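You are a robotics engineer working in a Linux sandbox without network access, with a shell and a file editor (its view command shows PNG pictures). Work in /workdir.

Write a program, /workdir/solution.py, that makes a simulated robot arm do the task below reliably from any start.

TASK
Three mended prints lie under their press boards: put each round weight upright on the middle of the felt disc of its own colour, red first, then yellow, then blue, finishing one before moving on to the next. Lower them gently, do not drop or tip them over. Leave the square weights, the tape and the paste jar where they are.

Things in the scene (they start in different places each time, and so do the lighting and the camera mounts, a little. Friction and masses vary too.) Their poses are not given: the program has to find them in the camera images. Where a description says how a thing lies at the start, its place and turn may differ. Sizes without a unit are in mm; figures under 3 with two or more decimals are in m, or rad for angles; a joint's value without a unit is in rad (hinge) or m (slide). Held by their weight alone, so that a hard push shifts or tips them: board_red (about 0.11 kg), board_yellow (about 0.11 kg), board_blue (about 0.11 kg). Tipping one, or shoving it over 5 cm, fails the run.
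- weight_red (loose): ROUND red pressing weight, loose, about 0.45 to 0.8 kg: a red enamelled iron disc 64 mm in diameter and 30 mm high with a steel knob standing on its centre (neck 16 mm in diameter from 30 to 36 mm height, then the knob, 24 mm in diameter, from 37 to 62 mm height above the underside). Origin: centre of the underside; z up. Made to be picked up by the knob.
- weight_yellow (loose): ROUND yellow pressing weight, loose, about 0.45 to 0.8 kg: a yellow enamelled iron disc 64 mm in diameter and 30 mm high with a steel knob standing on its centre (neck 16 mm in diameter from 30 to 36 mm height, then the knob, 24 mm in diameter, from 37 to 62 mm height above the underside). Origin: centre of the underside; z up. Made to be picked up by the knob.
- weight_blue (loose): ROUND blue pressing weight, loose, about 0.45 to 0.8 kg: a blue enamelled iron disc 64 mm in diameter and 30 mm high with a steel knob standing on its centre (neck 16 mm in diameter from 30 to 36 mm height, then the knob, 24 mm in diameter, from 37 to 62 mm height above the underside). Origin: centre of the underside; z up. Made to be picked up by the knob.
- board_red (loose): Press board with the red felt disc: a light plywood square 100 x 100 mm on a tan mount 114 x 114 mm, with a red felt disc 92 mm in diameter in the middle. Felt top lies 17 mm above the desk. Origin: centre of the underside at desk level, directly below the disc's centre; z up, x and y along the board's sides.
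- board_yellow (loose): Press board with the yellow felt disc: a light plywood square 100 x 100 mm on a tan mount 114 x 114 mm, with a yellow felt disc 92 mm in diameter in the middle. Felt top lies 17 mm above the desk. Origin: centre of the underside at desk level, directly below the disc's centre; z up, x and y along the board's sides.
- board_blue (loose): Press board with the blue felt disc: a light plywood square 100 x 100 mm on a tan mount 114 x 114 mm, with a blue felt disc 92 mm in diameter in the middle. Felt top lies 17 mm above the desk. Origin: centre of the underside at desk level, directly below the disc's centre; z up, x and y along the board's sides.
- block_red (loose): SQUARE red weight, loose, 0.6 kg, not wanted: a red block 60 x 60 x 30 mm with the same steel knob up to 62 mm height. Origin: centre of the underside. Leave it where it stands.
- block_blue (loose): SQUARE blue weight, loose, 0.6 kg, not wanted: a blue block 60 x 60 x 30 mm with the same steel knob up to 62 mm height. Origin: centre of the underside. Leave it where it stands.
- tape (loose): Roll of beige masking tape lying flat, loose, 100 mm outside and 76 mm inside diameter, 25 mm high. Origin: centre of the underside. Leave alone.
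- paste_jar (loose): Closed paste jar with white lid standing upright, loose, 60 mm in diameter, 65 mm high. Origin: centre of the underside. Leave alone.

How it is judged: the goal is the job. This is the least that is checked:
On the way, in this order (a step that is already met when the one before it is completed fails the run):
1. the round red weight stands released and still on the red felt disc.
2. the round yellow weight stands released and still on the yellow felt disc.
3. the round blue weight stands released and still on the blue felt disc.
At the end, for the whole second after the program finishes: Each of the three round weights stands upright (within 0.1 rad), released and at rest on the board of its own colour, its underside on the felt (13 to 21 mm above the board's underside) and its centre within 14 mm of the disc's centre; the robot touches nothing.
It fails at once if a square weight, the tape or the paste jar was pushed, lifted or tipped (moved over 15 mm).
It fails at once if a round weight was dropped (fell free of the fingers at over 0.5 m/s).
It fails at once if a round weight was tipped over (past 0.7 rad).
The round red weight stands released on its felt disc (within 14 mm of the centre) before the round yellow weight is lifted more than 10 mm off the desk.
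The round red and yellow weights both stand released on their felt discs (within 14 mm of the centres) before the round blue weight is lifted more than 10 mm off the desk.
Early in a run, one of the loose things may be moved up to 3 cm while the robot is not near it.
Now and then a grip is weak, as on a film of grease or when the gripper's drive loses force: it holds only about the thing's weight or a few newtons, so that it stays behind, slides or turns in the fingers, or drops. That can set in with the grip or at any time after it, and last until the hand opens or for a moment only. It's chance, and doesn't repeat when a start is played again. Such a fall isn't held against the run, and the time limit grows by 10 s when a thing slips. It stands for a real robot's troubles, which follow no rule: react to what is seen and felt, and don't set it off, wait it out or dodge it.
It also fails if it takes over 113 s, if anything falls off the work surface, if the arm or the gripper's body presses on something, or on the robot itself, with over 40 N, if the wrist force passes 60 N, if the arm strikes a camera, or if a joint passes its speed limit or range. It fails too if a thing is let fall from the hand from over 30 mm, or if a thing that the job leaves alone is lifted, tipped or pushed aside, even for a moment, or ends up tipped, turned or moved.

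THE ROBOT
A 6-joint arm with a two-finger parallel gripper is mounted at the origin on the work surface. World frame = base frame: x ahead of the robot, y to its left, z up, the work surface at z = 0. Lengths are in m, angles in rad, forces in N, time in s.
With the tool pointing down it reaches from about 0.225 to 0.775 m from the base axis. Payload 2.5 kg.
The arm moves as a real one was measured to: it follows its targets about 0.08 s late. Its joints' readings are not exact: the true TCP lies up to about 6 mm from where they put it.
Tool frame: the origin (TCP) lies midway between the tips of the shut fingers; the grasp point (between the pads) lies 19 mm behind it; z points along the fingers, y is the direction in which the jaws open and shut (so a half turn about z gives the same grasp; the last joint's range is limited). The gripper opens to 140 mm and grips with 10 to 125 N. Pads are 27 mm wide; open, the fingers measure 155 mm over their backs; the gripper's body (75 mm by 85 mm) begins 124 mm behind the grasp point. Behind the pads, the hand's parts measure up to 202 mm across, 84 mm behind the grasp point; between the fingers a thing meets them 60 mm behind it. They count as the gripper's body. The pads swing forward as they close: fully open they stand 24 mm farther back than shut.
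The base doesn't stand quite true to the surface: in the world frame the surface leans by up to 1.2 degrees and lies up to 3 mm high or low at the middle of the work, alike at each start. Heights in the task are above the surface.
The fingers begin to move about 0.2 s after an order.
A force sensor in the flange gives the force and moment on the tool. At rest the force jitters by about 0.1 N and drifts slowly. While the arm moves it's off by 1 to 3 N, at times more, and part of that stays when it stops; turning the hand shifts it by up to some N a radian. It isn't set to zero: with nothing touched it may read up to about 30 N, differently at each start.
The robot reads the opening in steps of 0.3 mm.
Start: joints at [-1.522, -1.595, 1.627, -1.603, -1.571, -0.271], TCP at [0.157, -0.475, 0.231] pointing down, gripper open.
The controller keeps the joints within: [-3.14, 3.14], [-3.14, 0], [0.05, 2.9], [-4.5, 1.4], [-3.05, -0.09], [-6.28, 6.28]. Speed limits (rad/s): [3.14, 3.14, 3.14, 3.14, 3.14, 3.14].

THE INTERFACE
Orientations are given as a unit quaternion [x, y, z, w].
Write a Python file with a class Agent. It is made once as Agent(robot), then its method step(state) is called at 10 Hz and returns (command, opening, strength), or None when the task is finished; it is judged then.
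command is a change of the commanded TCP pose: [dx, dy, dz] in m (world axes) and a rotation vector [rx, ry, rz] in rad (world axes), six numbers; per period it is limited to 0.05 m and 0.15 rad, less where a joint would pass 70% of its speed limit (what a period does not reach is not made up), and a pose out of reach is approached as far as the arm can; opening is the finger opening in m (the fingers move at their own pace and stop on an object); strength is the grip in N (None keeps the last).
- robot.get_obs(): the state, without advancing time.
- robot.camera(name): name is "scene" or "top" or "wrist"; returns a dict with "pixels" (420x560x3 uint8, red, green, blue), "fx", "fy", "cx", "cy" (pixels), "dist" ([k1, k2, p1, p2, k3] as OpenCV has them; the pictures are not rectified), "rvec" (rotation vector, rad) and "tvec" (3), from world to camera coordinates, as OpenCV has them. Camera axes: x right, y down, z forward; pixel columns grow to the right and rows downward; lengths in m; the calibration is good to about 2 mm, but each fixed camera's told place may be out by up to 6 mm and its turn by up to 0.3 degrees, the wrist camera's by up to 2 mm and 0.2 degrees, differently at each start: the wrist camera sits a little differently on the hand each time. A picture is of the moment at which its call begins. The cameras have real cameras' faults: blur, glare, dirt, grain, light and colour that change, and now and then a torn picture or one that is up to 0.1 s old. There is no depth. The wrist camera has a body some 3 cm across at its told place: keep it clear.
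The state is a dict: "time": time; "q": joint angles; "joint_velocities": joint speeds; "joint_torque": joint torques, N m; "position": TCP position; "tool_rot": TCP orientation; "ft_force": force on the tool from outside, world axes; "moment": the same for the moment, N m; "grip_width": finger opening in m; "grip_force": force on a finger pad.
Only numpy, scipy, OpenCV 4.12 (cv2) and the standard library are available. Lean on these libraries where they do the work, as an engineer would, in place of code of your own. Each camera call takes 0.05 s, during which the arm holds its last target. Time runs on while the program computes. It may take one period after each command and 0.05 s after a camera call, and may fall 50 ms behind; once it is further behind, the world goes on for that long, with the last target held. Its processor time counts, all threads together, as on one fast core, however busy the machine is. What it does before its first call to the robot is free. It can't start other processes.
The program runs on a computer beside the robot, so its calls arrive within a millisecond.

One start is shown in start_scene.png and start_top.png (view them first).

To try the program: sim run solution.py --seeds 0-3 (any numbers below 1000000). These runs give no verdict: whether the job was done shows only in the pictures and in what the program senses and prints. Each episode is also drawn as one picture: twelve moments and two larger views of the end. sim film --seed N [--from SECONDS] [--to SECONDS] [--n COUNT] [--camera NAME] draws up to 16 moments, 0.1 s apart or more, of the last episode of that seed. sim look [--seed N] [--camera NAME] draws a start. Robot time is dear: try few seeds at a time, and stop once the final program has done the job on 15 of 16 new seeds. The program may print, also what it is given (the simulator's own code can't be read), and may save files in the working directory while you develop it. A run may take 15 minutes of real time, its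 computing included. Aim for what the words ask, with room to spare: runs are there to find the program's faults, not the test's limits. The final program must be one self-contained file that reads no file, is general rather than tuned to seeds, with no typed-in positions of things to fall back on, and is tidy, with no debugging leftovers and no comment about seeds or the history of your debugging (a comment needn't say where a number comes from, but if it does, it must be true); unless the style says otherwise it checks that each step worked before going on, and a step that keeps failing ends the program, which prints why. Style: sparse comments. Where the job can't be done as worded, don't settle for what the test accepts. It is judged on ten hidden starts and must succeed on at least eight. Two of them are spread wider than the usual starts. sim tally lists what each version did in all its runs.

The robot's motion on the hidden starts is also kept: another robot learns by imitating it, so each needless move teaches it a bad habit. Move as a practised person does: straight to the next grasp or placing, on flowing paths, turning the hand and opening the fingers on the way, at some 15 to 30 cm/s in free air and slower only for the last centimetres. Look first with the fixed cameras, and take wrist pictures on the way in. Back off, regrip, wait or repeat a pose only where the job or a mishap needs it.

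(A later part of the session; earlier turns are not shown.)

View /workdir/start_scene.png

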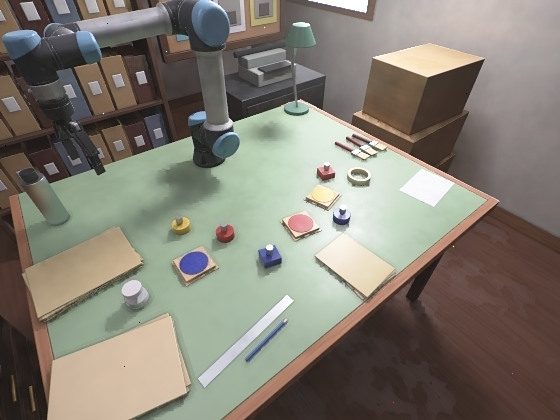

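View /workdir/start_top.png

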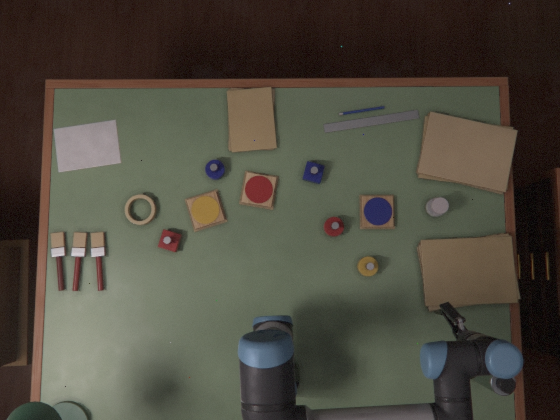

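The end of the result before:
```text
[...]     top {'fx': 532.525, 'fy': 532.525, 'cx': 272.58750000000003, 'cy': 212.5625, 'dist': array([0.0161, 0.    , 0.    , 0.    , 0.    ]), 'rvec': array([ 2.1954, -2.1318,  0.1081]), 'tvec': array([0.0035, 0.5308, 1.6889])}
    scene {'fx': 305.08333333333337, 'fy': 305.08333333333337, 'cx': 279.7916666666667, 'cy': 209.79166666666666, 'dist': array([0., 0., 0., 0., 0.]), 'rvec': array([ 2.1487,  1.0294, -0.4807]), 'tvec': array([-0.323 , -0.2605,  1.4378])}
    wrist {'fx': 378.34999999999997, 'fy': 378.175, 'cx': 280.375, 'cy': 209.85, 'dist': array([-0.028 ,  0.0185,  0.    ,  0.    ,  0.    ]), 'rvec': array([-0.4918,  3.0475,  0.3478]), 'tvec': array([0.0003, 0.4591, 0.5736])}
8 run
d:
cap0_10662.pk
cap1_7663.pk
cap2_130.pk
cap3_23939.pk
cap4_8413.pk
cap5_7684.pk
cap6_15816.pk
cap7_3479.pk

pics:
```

```bash
cd /workdir; cat > v.py <<'E'
import pickle,glob,cv2,numpy as np
from scipy.spatial.transform import Rotation as R
np.set_printoptions(precision=4,suppress=True)
fs=sorted(glob.glob('d/cap*.pk'))
D=[pickle.load(open(f,'rb')) for f in fs]
def rect(c,z,res=0.002):
    xs=np.arange(0.9,0.0,-res); ys=np.arange(0.7,-0.7,-res)
    X,Y=np.meshgrid(xs,ys,indexing='ij')
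    P=np.stack([X,Y,np.full_like(X,z)],-1).reshape(-1,3)
    K=np.array([[c['fx'],0,c['cx']],[0,c['fy'],c['cy']],[0,0,1]])
    uv=cv2.projectPoints(P,c['rvec'],c['tvec'],K,c['dist'])[0].reshape(*X.shape,2).astype(np.float32)
    return cv2.remap(c['pixels'],uv[...,0],uv[...,1],cv2.INTER_CUBIC)[...,::-1]
for n in('top','scene'):
    ims=[rect(d[n],0.02) for d in D]
    cv2.imwrite(n+'s.png',np.vstack([np.hstack(ims[i:i+2]) for i in range(0,8,2)]))
cv2.imwrite('w.png',np.hstack([d['wrist']['pixels'][...,::-1] for d in D[:2]]))
d=D[0]
for n in('top','scene','wrist'):
    c=d[n];Rc=R.from_rotvec(c['rvec']).as_matrix();p=-Rc.T@c['tvec'];print(n,p)
Rt=R.from_quat(d['st']['tool_rot']).as_matrix()
print(Rt.T@(p-d['st']['position']));print(Rt.T@Rc.T);print(Rt)
E
python3 v.py
```

View /workdir/tops.png

View /workdir/scenes.png

View /workdir/w.png

```text
top [0.3635 0.0319 1.7567]
scene [ 1.2014 -0.4554  0.8164]
wrist [ 0.1811 -0.5472  0.4555]
[ 0.0764  0.0001 -0.2243]
[[ 0.0001 -0.9743 -0.2251]
 [ 1.      0.0003 -0.0009]
 [ 0.0009 -0.2251  0.9743]]
[[ 0.3144 -0.9493 -0.    ]
 [-0.9493 -0.3144  0.    ]
 [-0.      0.     -1.    ]]
```

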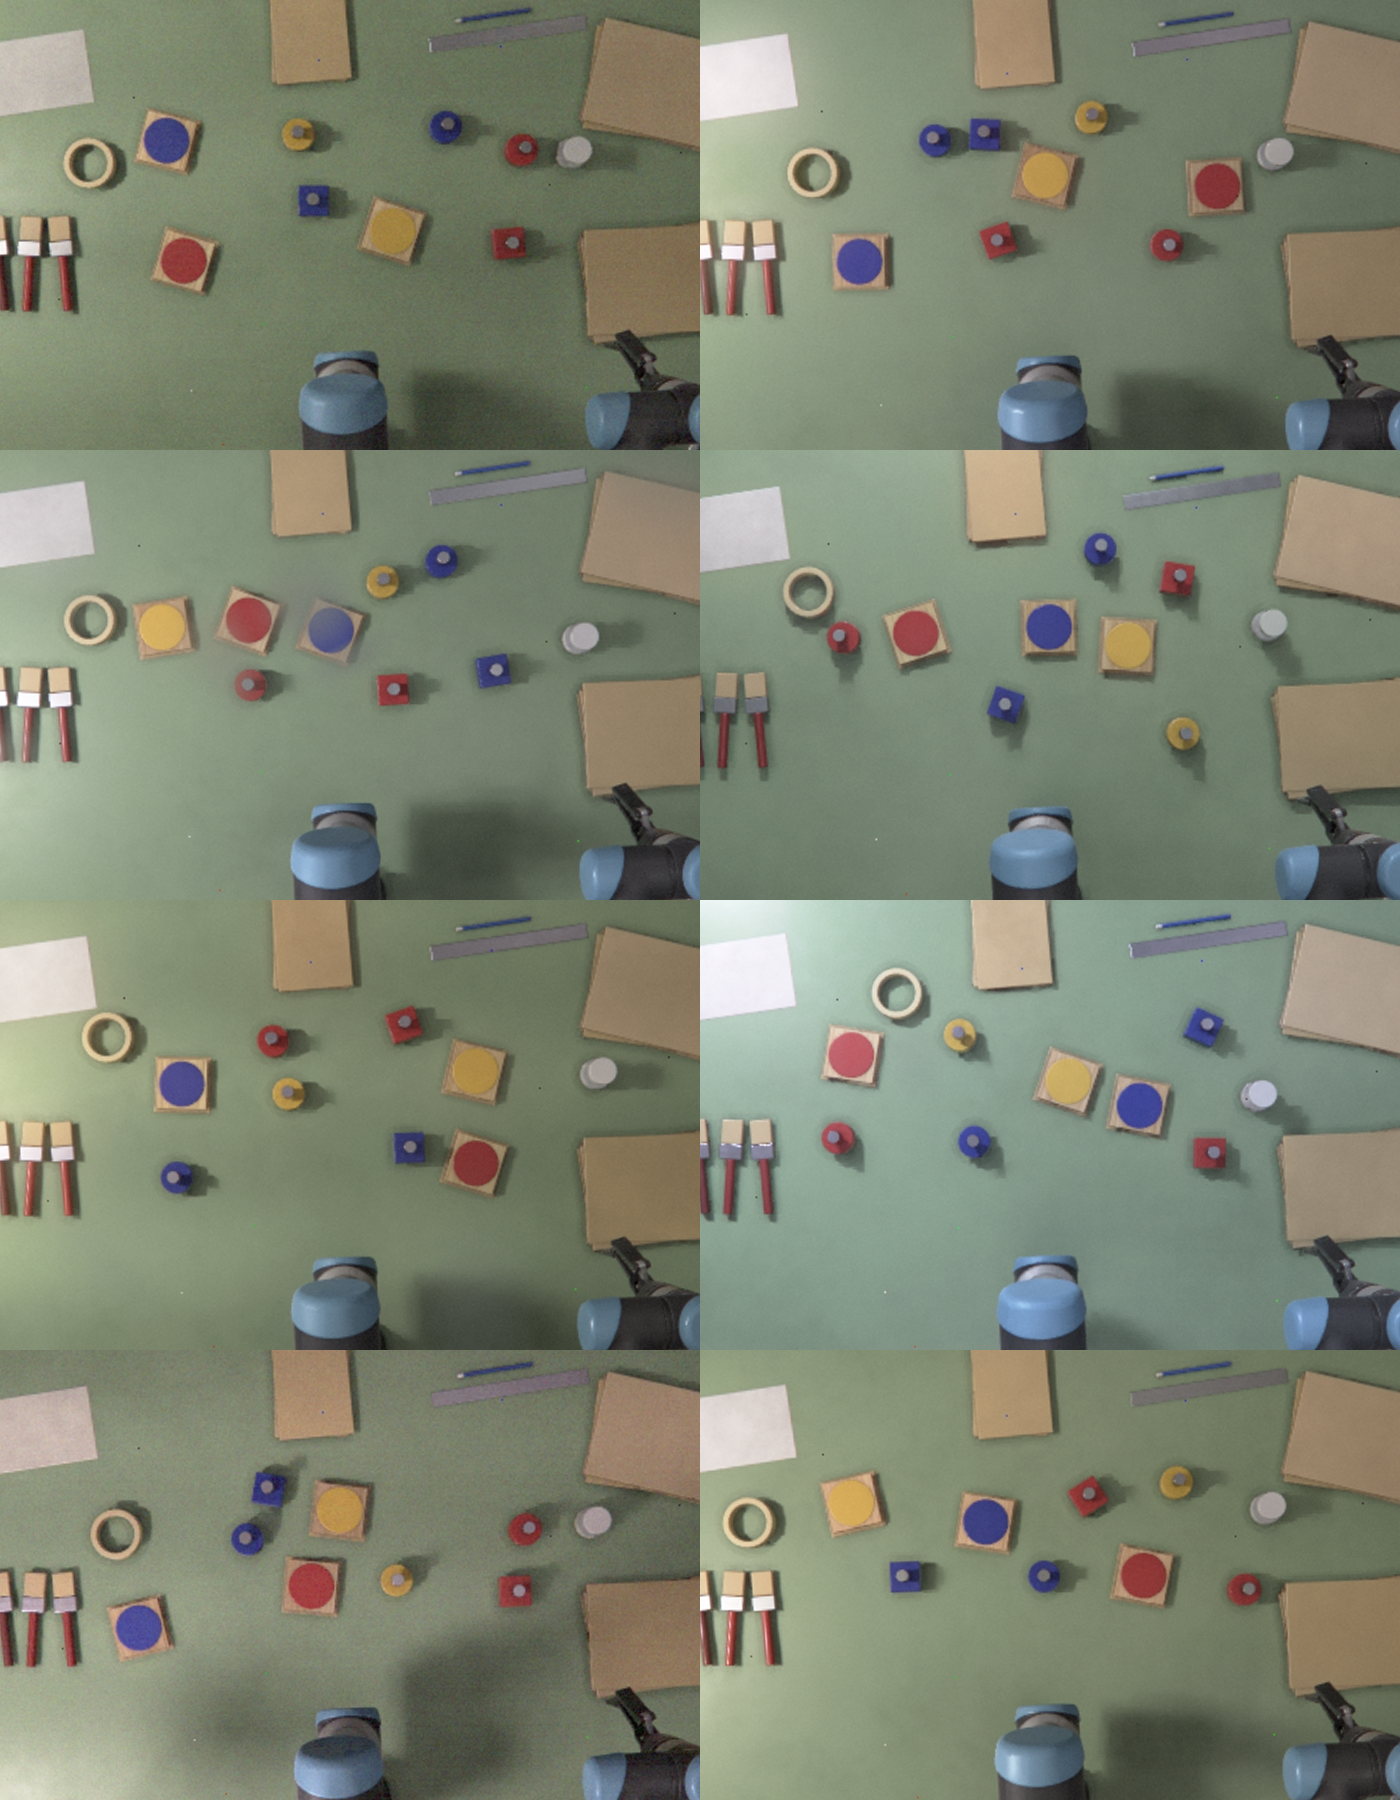

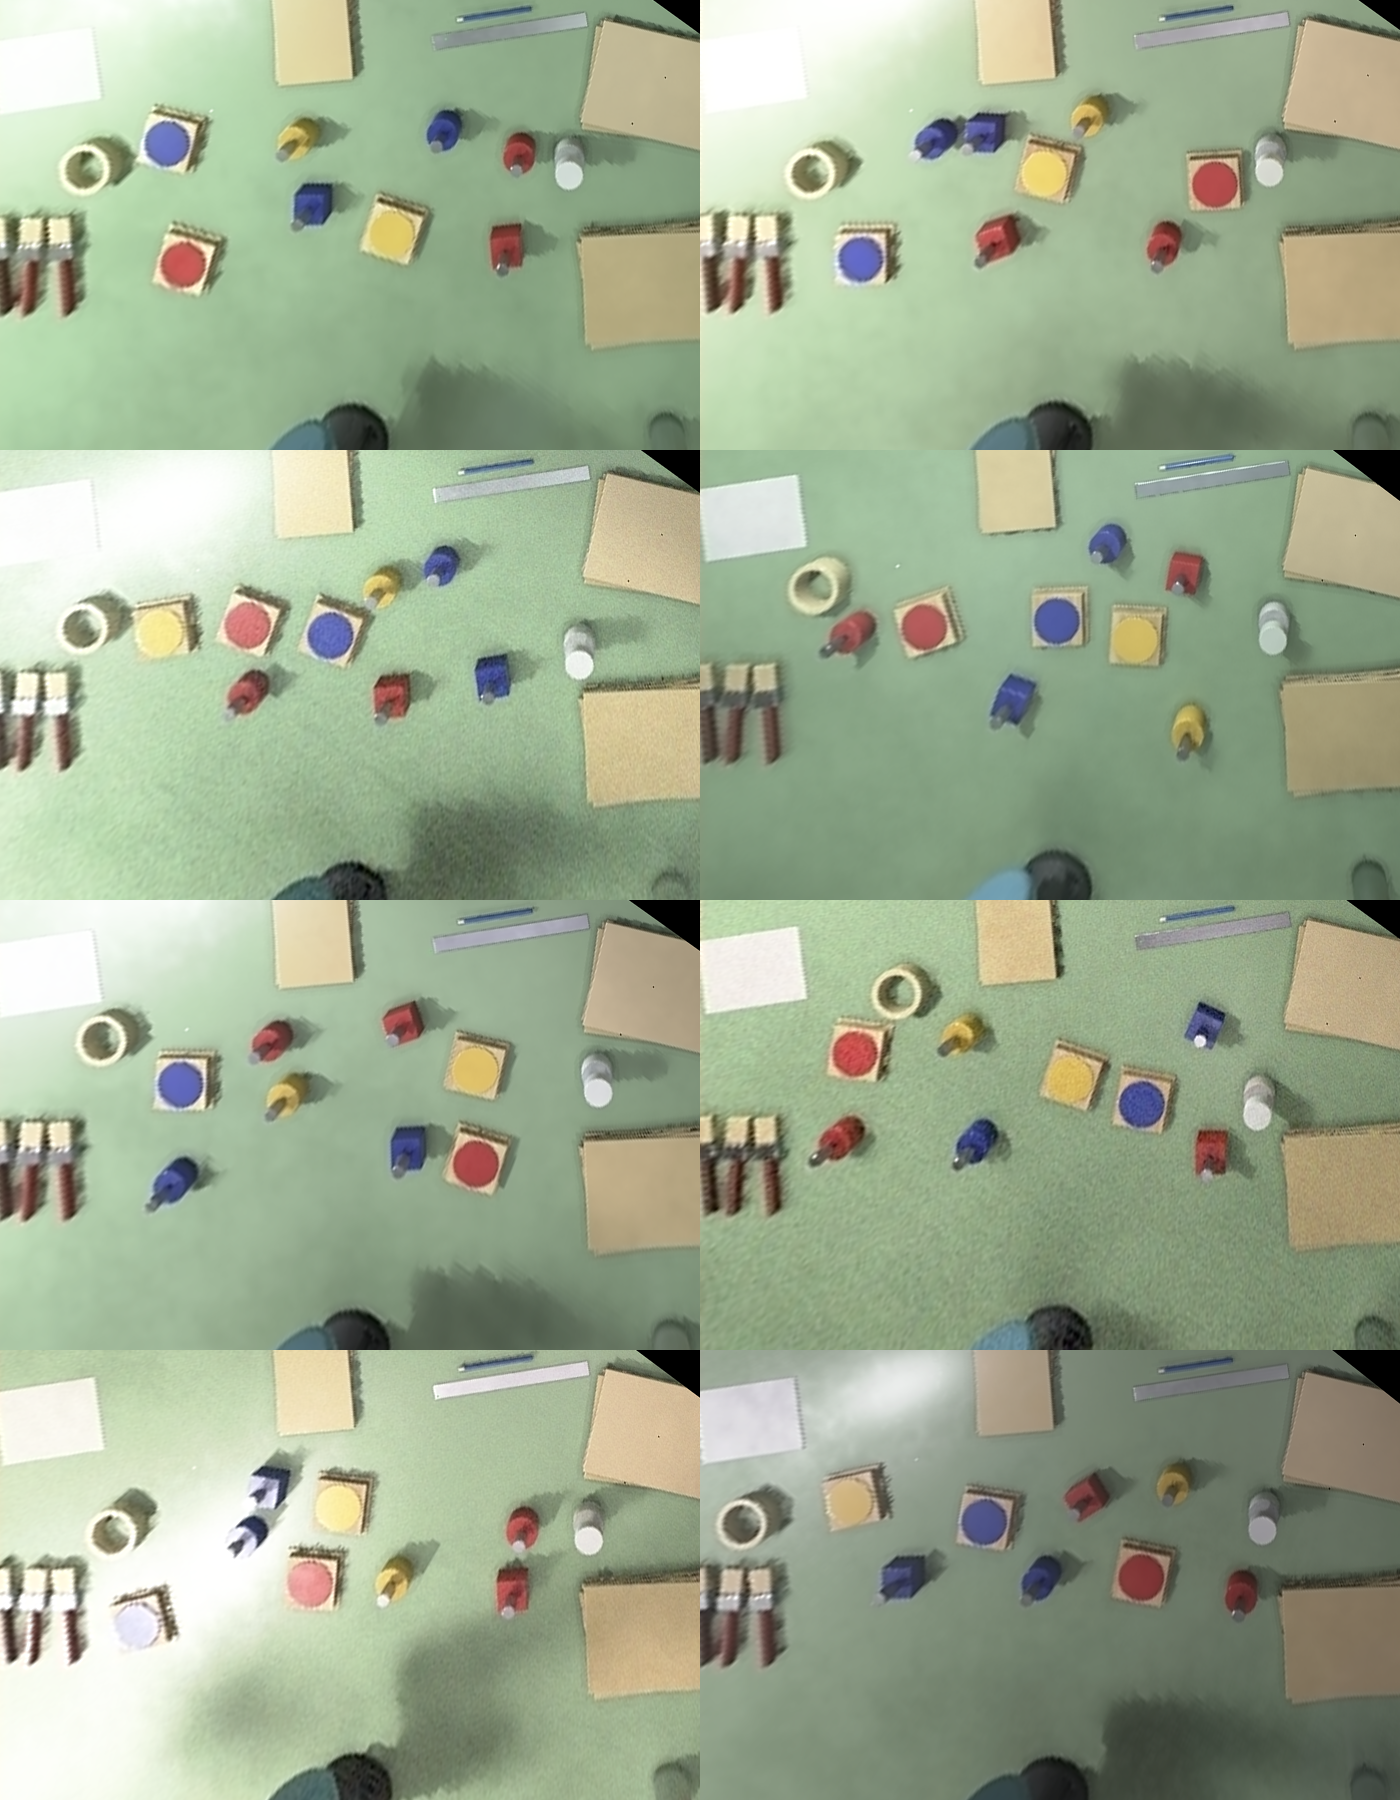

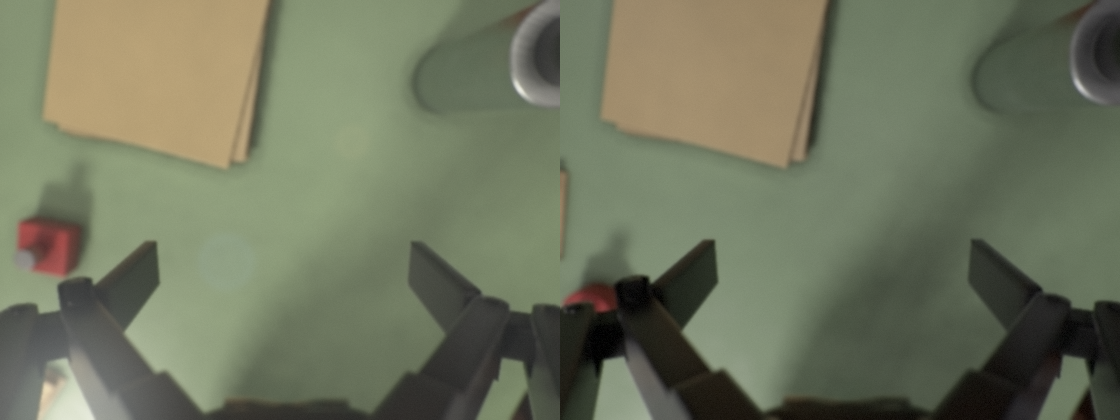

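```bash
cd /workdir; cat > v2.py <<'E'
exec(open('v.py').read().split("for n in('top','scene'):")[0])
def feats(im):
    r,g,b=[im[...,i].astype(np.float32) for i in range(3)]
    return dict(red=r-g-0.7*abs(g-b), yellow=np.minimum(r,g)-b+0.0*(r-g), blue=b-np.maximum(r,g))
rows=[]
for d in (D[0],D[2],D[5],D[6]):
    im=rect(d['top'],0.025)[...,::-1]
    f=feats(im); s=im.astype(np.float32).max(-1)+20
    rows.append(np.hstack([np.clip(100+250*f[k]/s,0,255) for k in f]))
cv2.imwrite('f.png',np.vstack(rows).astype(np.uint8))
print(np.abs(D[0]['top']['pixels'].astype(int)-D[0]['top2']['pixels']).mean())
E
python3 v2.py
```

View /workdir/f.png

```text
4.325803571428572
```

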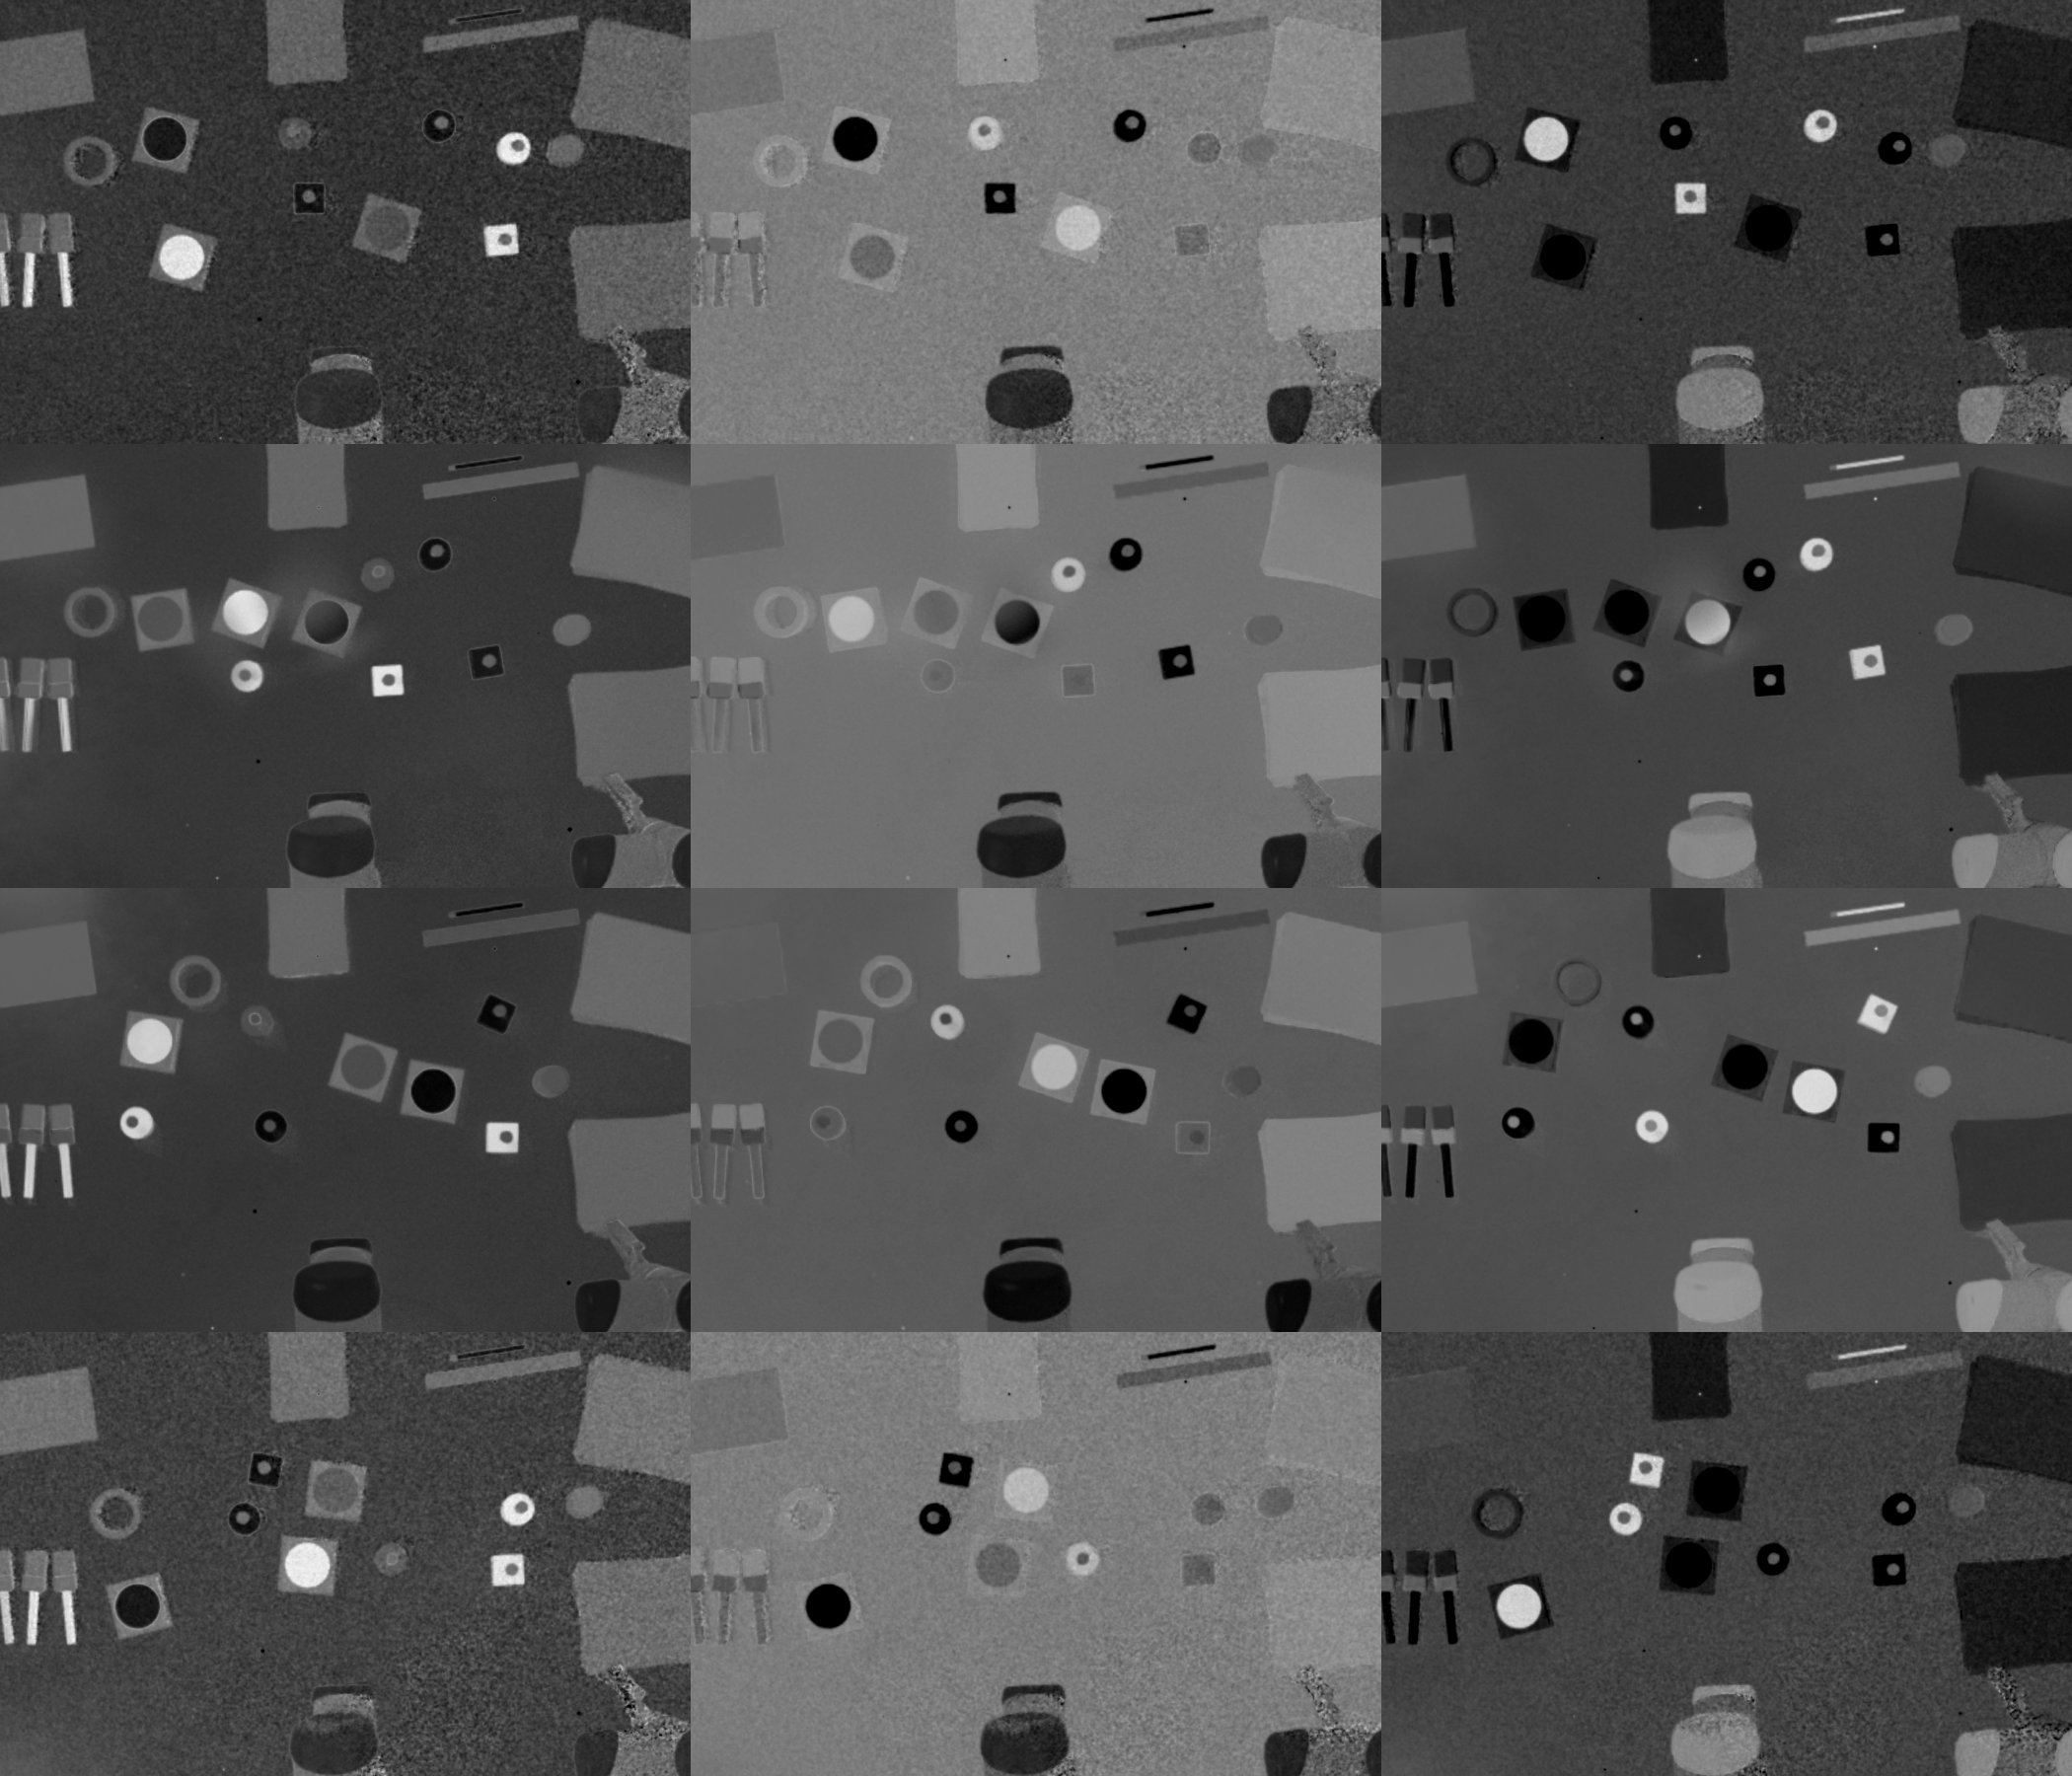

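```bash
cd /workdir; cat > vision.py <<'E'
"""Put the round red, yellow and blue weights on the felt discs of their own colours."""
from collections import namedtuple

import cv2
import numpy as np
from scipy.optimize import least_squares
from scipy.spatial.transform import Rotation

cv2.setNumThreads(1)

COLOURS = ("red", "yellow", "blue")
Disc = namedtuple("Disc", "radius thickness")
WEIGHT = Disc(0.032, 0.030)
FELT = Disc(0.046, 0.001)
FELT_TOP = 0.017
KNOB_RADIUS, KNOB_TOP = 0.012, 0.062
UP = np.array([0.0, 0.0, 1.0])
ANGLES = np.linspace(0, 2 * np.pi, 72, endpoint=False)
SPOKES = np.c_[np.cos(ANGLES), np.sin(ANGLES), np.zeros_like(ANGLES)]


def tint(rgb, colour):
    """How strongly pixels show a colour; linear in light, so blur does not shift its edges."""
    r, g, b = np.moveaxis(rgb, -1, 0)
    if colour == "red":
        return r - g - 0.7 * np.abs(g - b)
    if colour == "yellow":
        return np.minimum(r, g) - b
    return b - np.maximum(r, g)


def purity(rgb, colour):
    return tint(rgb, colour) / (np.maximum(np.maximum(rgb[..., 0], rgb[..., 1]), rgb[..., 2]) + 20)


class View:
    """One picture with its geometry."""

    def __init__(self, shot):
        self.rgb = cv2.GaussianBlur(shot["pixels"].astype(np.float32), (0, 0), 0.7)
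        self.K = np.array([[shot["fx"], 0, shot["cx"]], [0, shot["fy"], shot["cy"]], [0, 0, 1]])
        self.dist = np.asarray(shot["dist"], float)
        self.rot = Rotation.from_rotvec(shot["rvec"]).as_matrix()
        self.eye = -self.rot.T @ shot["tvec"]
        self.lens = cv2.initUndistortRectifyMap(self.K, self.dist, None, self.K, self.rgb.shape[1::-1], cv2.CV_32FC1)
        self.rgb = cv2.remap(self.rgb, *self.lens, cv2.INTER_LINEAR, borderMode=cv2.BORDER_REPLICATE)

    def project(self, points):
        h = (points - self.eye) @ (self.K @ self.rot).T
        return h[..., :2] / h[..., 2:]

    def sample(self, points):
        uv = self.project(points).astype(np.float32)
        return cv2.remap(self.rgb, uv, None, cv2.INTER_LINEAR, borderMode=cv2.BORDER_REPLICATE)

    def on_plane(self, uv, z):
        rays = np.c_[uv, np.ones(len(uv))] @ np.linalg.inv(self.K @ self.rot).T
        return self.eye + rays * ((z - self.eye[2]) / rays[:, 2:])

    def outline(self, colour, centre, near, far):
        """Along each spoke from centre, the radius at which the colour falls off most, and by how much."""
        radii = np.linspace(near, far, 48)
        profile = purity(self.sample(centre + SPOKES[:, None] * radii[:, None]), colour)
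        profile = cv2.GaussianBlur(profile, (0, 1), 2.0)
        fall = -np.gradient(profile, axis=1)
        peak = fall.argmax(1)
        weight = np.maximum(fall - 0.5 * fall.max(1, keepdims=True), 0) * (abs(np.arange(48) - peak[:, None]) < 8)
        rows = np.arange(len(peak))
        contrast = profile[rows, np.maximum(peak - 7, 0)] - profile[rows, np.minimum(peak + 7, 47)]
        return (weight @ radii + 1e-9 * near) / (weight.sum(1) + 1e-9), contrast


def survey(view, colour):
    """Top-face centres of a colour's felt, round weight and square weight in a fixed camera's picture."""
    image = cv2.GaussianBlur(purity(view.rgb, colour), (0, 0), 0.8)
    seeds = []
    for level in np.arange(0.6, 0.0, -0.05):
        for contour in cv2.findContours((image > level).astype(np.uint8), cv2.RETR_EXTERNAL, cv2.CHAIN_APPROX_SIMPLE)[0]:
            if len(contour) < 4 or cv2.contourArea(contour) < 60:
                continue
            rim = view.on_plane(contour[:, 0], WEIGHT.thickness)[:, :2].astype(np.float32)
            xy, radius = cv2.minEnclosingCircle(rim)
            filled = cv2.contourArea(cv2.convexHull(rim)) / (np.pi * radius ** 2)
            if (0.024 < radius < 0.056 and filled > 0.55 and 0.2 < np.hypot(*xy) < 0.85
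                    and all(np.hypot(*(seed[:2] - xy)) > 0.02 for seed in seeds)):
                seeds.append(np.array([*xy, WEIGHT.thickness]))
    basis = np.column_stack([np.ones_like(ANGLES)] + [f(k * ANGLES) for k in (1, 2, 4) for f in (np.cos, np.sin)])
    found = {}
    for centre in seeds:
        for _ in range(2):
            radii, contrast = view.outline(colour, centre, 0.020, 0.058)
            terms = least_squares(lambda c: basis @ c - radii, np.r_[np.median(radii), np.zeros(6)], lambda c: basis,
                                  loss="soft_l1", f_scale=0.001, max_nfev=8).x
            centre[:2] += terms[1:3]
        size, corners = terms[0], np.hypot(*terms[5:7])
        misfit = np.median(abs(basis @ terms - radii))
        if DEBUG: print(colour,centre,'size %.1f corners %.1f misfit %.2f contrast %.2f'%(size*1e3,corners*1e3,misfit*1e3,np.median(contrast)))
        if misfit > 0.002 or not 0.028 < size < 0.051:
            continue
        kind = "felt" if size > 0.041 else "block" if corners > 0.0017 else "weight"
        if kind == "felt":
            centre = view.on_plane(view.project(centre[None]), FELT_TOP)[0]
        if np.median(contrast) > found.get(kind, (0.08,))[0]:
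            found[kind] = np.median(contrast), centre
    return {kind: centre for kind, (_, centre) in found.items()}
DEBUG=False
E
cat > t1.py <<'E'
import vision as V,pickle,glob,time,numpy as np
np.set_printoptions(precision=3,suppress=True)
V.DEBUG=True
for f in sorted(glob.glob('d/cap*.pk')):
    d=pickle.load(open(f,'rb'));t=time.time();v=V.View(d['top'])
    r=[V.survey(v,c) for c in V.COLOURS];print(f,[list(x) for x in r],time.time()-t)
E
python3 t1.py
```

```text
red [0.379 0.332 0.03 ] size 44.7 corners 0.1 misfit 0.15 contrast 0.44
red [ 0.599 -0.34   0.03 ] size 33.0 corners 0.3 misfit 0.33 contrast 0.61
red [ 0.414 -0.315  0.03 ] size 35.4 corners 4.4 misfit 0.63 contrast 0.56
red [-0.031 -0.813  0.03 ] size 34.9 corners 2.7 misfit 1.92 contrast 0.14
red [ 0.1   -0.832  0.03 ] size 43.0 corners 5.1 misfit 2.21 contrast 0.13
yellow [ 0.439 -0.084  0.03 ] size 45.4 corners 0.3 misfit 0.31 contrast 0.16
yellow [0.63  0.103 0.03 ] size 35.2 corners 0.4 misfit 0.26 contrast 0.20
yellow [ 0.419 -0.577  0.03 ] size 35.9 corners 6.2 misfit 2.63 contrast 0.03
yellow [0.445 0.577 0.03 ] size 30.0 corners 4.2 misfit 0.77 contrast 0.08
yellow [0.445 0.636 0.03 ] size 29.2 corners 3.8 misfit 0.92 contrast 0.08
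blue [0.499 0.074 0.03 ] size 33.8 corners 4.3 misfit 0.66 contrast 0.49
blue [0.618 0.366 0.03 ] size 44.1 corners 0.0 misfit 0.12 contrast 0.63
blue [ 0.645 -0.189  0.03 ] size 32.4 corners 0.2 misfit 0.16 contrast 0.51
d/cap0_10662.pk [['felt', 'weight', 'block'], ['felt', 'weight'], ['block', 'felt', 'weight']] 0.19684553146362305
red [ 0.527 -0.331  0.03 ] size 45.1 corners 0.2 misfit 0.20 contrast 0.44
red [ 0.41  -0.231  0.03 ] size 32.5 corners 0.3 misfit 0.21 contrast 0.56
red [0.42  0.104 0.03 ] size 34.2 corners 4.2 misfit 0.60 contrast 0.56
yellow [0.549 0.01  0.03 ] size 46.0 corners 0.1 misfit 0.17 contrast 0.16
yellow [ 0.664 -0.082  0.03 ] size 35.1 corners 0.4 misfit 0.25 contrast 0.20
yellow [0.563 0.467 0.03 ] size 42.9 corners 1.8 misfit 0.70 contrast 0.06
blue [0.378 0.38  0.03 ] size 44.6 corners 0.1 misfit 0.09 contrast 0.60
blue [0.618 0.229 0.03 ] size 32.1 corners 0.2 misfit 0.09 contrast 0.49
blue [0.63  0.131 0.03 ] size 34.3 corners 4.4 misfit 0.71 contrast 0.48
d/cap1_7663.pk [['felt', 'weight', 'block'], ['felt', 'weight'], ['felt', 'weight', 'block']] 0.11601662635803223
red [ 0.421 -0.085  0.03 ] size 34.1 corners 4.5 misfit 0.65 contrast 0.58
red [0.559 0.203 0.03 ] size 44.6 corners 0.1 misfit 0.12 contrast 0.36
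red [0.43  0.199 0.03 ] size 31.9 corners 0.2 misfit 0.13 contrast 0.42
yellow [0.546 0.374 0.03 ] size 45.7 corners 0.1 misfit 0.12 contrast 0.16
yellow [ 0.635 -0.064  0.03 ] size 35.0 corners 0.3 misfit 0.12 contrast 0.23
yellow [ 0.087 -0.434  0.03 ] size 34.2 corners 1.5 misfit 2.21 contrast 0.01
yellow [0.162 0.701 0.03 ] size 35.4 corners 4.9 misfit 4.04 contrast 0.00
yellow [ 0.573 -0.406  0.03 ] size 39.3 corners 2.3 misfit 4.00 contrast 0.00
yellow [ 0.727 -0.243  0.03 ] size 41.7 corners 2.8 misfit 2.48 contrast 0.00
blue [ 0.676 -0.181  0.03 ] size 32.8 corners 0.3 misfit 0.20 contrast 0.48
blue [ 0.458 -0.283  0.03 ] size 34.8 corners 4.3 misfit 0.76 contrast 0.44
blue [0.539 0.039 0.03 ] size 45.0 corners 0.1 misfit 0.11 contrast 0.38
d/cap2_130.pk [['block', 'felt', 'weight'], ['felt', 'weight'], ['weight', 'block', 'felt']] 0.11499977111816406
red [0.534 0.268 0.03 ] size 44.7 corners 0.1 misfit 0.13 contrast 0.45
red [ 0.642 -0.252  0.03 ] size 34.7 corners 4.1 misfit 0.76 contrast 0.56
red [0.525 0.412 0.03 ] size 32.7 corners 0.4 misfit 0.15 contrast 0.53
yellow [ 0.334 -0.264  0.03 ] size 34.9 corners 0.3 misfit 0.14 contrast 0.25
yellow [ 0.509 -0.155  0.03 ] size 45.7 corners 0.2 misfit 0.17 contrast 0.16
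yellow [0.431 0.586 0.03 ] size 28.0 corners 3.1 misfit 0.44 contrast 0.11
yellow [0.431 0.643 0.03 ] size 28.4 corners 3.1 misfit 0.45 contrast 0.11
yellow [0.431 0.715 0.03 ] size 28.0 corners 3.1 misfit 0.49 contrast 0.11
yellow [0.614 0.48  0.03 ] size 53.5 corners 0.4 misfit 0.31 contrast 0.08
yellow [0.525 0.412 0.03 ] size 38.2 corners 0.5 misfit 0.24 contrast 0.03
yellow [ 0.641 -0.252  0.03 ] size 40.6 corners 4.4 misfit 0.59 contrast 0.03
blue [0.546 0.003 0.03 ] size 44.8 corners 0.1 misfit 0.07 contrast 0.62
blue [0.391 0.089 0.03 ] size 33.9 corners 4.0 misfit 0.67 contrast 0.45
blue [ 0.701 -0.099  0.03 ] size 32.0 corners 0.3 misfit 0.18 contrast 0.47
blue [ 0.076 -0.493  0.03 ] size 40.9 corners 4.5 misfit 1.42 contrast 0.13
d/cap3_23939.pk [['felt', 'block', 'weight'], ['weight', 'felt', 'block'], ['felt', 'block', 'weight']] 0.1413412094116211
red [ 0.374 -0.249  0.03 ] size 44.5 corners 0.0 misfit 0.13 contrast 0.44
red [0.617 0.154 0.03 ] size 32.0 corners 0.2 misfit 0.18 contrast 0.61
red [ 0.649 -0.106  0.03 ] size 34.7 corners 4.4 misfit 0.66 contrast 0.58
yellow [ 0.558 -0.249  0.03 ] size 45.6 corners 0.1 misfit 0.19 contrast 0.15
yellow [0.512 0.123 0.03 ] size 34.6 corners 0.3 misfit 0.22 contrast 0.18
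yellow [-0.084 -0.698  0.03 ] size 38.9 corners 5.7 misfit 2.41 contrast 0.00
yellow [-0.02  0.82  0.03] size 33.4 corners 4.0 misfit 3.42 contrast 0.04
blue [0.346 0.345 0.03 ] size 31.8 corners 0.3 misfit 0.20 contrast 0.49
blue [ 0.405 -0.117  0.03 ] size 33.7 corners 4.3 misfit 0.73 contrast 0.46
blue [0.532 0.335 0.03 ] size 43.9 corners 0.1 misfit 0.09 contrast 0.60
blue [ 0.047 -0.721  0.03 ] size 52.1 corners 0.4 misfit 1.26 contrast 0.04
d/cap4_8413.pk [['felt', 'weight', 'block'], ['felt', 'weight'], ['weight', 'block', 'felt']] 0.11925506591796875
red [ 0.395 -0.316  0.03 ] size 35.1 corners 4.1 misfit 0.69 contrast 0.52
red [0.59  0.397 0.03 ] size 45.5 corners 0.2 misfit 0.22 contrast 0.34
red [0.424 0.423 0.03 ] size 32.8 corners 0.2 misfit 0.13 contrast 0.52
yellow [ 0.538 -0.036  0.03 ] size 45.3 corners 0.1 misfit 0.14 contrast 0.20
yellow [0.629 0.18  0.03 ] size 34.2 corners 0.1 misfit 0.17 contrast 0.29
yellow [0.438 0.631 0.03 ] size 27.6 corners 2.9 misfit 0.44 contrast 0.12
yellow [0.438 0.703 0.03 ] size 27.4 corners 3.1 misfit 0.47 contrast 0.13
yellow [0.437 0.575 0.03 ] size 27.6 corners 2.9 misfit 0.46 contrast 0.13
yellow [0.711 0.303 0.03 ] size 52.5 corners 0.3 misfit 0.25 contrast 0.10
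blue [ 0.489 -0.177  0.03 ] size 45.0 corners 0.0 misfit 0.11 contrast 0.58
blue [0.417 0.152 0.03 ] size 31.9 corners 0.4 misfit 0.21 contrast 0.47
blue [ 0.645 -0.305  0.03 ] size 34.7 corners 4.3 misfit 0.61 contrast 0.41
blue [ 0.509 -0.416  0.03 ] size 34.1 corners 0.2 misfit 0.39 contrast 0.12
d/cap5_7684.pk [['block', 'felt', 'weight'], ['felt', 'weight'], ['felt', 'weight', 'block']] 0.11342191696166992
red [0.428 0.078 0.03 ] size 45.1 corners 0.2 misfit 0.25 contrast 0.41
red [ 0.541 -0.348  0.03 ] size 33.1 corners 0.2 misfit 0.22 contrast 0.56
red [ 0.419 -0.328  0.03 ] size 35.4 corners 4.5 misfit 0.77 contrast 0.51
red [-0.051 -0.787  0.03 ] size 41.2 corners 7.2 misfit 2.68 contrast 0.11
red [-0.043 -0.57   0.03 ] size 44.2 corners 0.4 misfit 2.63 contrast 0.04
red [ 0.11  -0.606  0.03 ] size 33.6 corners 2.4 misfit 5.89 contrast 0.10
red [ 0.293 -0.674  0.03 ] size 30.5 corners 1.9 misfit 2.54 contrast 0.03
red [ 0.556 -0.482  0.03 ] size 35.0 corners 0.5 misfit 0.48 contrast 0.16
yellow [0.58  0.021 0.03 ] size 45.5 corners 0.3 misfit 0.26 contrast 0.17
yellow [ 0.441 -0.094  0.03 ] size 33.9 corners 0.5 misfit 1.29 contrast 0.16
yellow [ 0.107 -0.77   0.03 ] size 35.6 corners 5.6 misfit 2.68 contrast 0.10
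yellow [0.434 0.57  0.03 ] size 31.1 corners 3.1 misfit 0.81 contrast 0.06
yellow [-0.081 -0.685  0.03 ] size 35.0 corners 4.7 misfit 3.11 contrast 0.02
yellow [-0.061 -0.838  0.03 ] size 35.6 corners 5.1 misfit 4.68 contrast 0.08
yellow [-0.069 -0.389  0.03 ] size 34.3 corners 4.6 misfit 2.21 contrast 0.02
yellow [-0.039 -0.647  0.03 ] size 38.8 corners 5.8 misfit 3.56 contrast 0.11
yellow [-0.015 -0.349  0.03 ] size 39.3 corners 5.2 misfit 3.27 contrast 0.02
yellow [ 0.013 -0.412  0.03 ] size 38.0 corners 5.1 misfit 2.86 contrast 0.02
yellow [ 0.095 -0.27   0.03 ] size 34.4 corners 2.7 misfit 3.17 contrast 0.03
yellow [0.113 0.275 0.03 ] size 42.6 corners 3.4 misfit 6.73 contrast 0.02
yellow [ 0.193 -0.202  0.03 ] size 36.8 corners 6.8 misfit 5.04 contrast 0.03
yellow [0.249 0.541 0.03 ] size 34.1 corners 7.8 misfit 4.58 contrast 0.02
yellow [0.308 0.202 0.03 ] size 33.2 corners 5.7 misfit 4.40 contrast 0.02
yellow [0.412 0.488 0.03 ] size 43.2 corners 3.1 misfit 2.14 contrast 0.01
yellow [-0.075  0.807  0.03 ] size 34.7 corners 4.9 misfit 6.80 contrast 0.03
blue [0.345 0.421 0.03 ] size 44.6 corners 0.1 misfit 0.11 contrast 0.64
blue [0.62  0.162 0.03 ] size 34.4 corners 4.2 misfit 0.81 contrast 0.49
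blue [0.521 0.205 0.03 ] size 32.1 corners 0.1 misfit 0.13 contrast 0.50
d/cap6_15816.pk [['felt', 'weight', 'block'], ['felt', 'weight'], ['felt', 'block', 'weight']] 0.2516305446624756
red [ 0.449 -0.185  0.03 ] size 44.8 corners 0.2 misfit 0.17 contrast 0.42
red [ 0.421 -0.385  0.03 ] size 33.1 corners 0.2 misfit 0.25 contrast 0.59
red [ 0.606 -0.075  0.03 ] size 34.8 corners 4.3 misfit 0.58 contrast 0.58
yellow [0.594 0.396 0.03 ] size 45.1 corners 0.1 misfit 0.12 contrast 0.16
yellow [ 0.634 -0.25   0.03 ] size 35.9 corners 0.2 misfit 0.25 contrast 0.20
yellow [0.012 0.447 0.03 ] size 32.1 corners 3.6 misfit 1.98 contrast 0.00
yellow [ 0.095 -0.295  0.03 ] size 40.3 corners 1.0 misfit 5.08 contrast 0.01
blue [0.556 0.129 0.03 ] size 44.1 corners 0.0 misfit 0.08 contrast 0.65
blue [0.447 0.012 0.03 ] size 31.7 corners 0.2 misfit 0.14 contrast 0.52
blue [0.447 0.289 0.03 ] size 33.5 corners 4.4 misfit 0.75 contrast 0.48
blue [ 0.059 -0.505  0.03 ] size 50.9 corners 1.2 misfit 1.39 contrast 0.14
d/cap7_3479.pk [['felt', 'weight', 'block'], ['felt', 'weight'], ['felt', 'weight', 'block']] 0.1462407112121582
```

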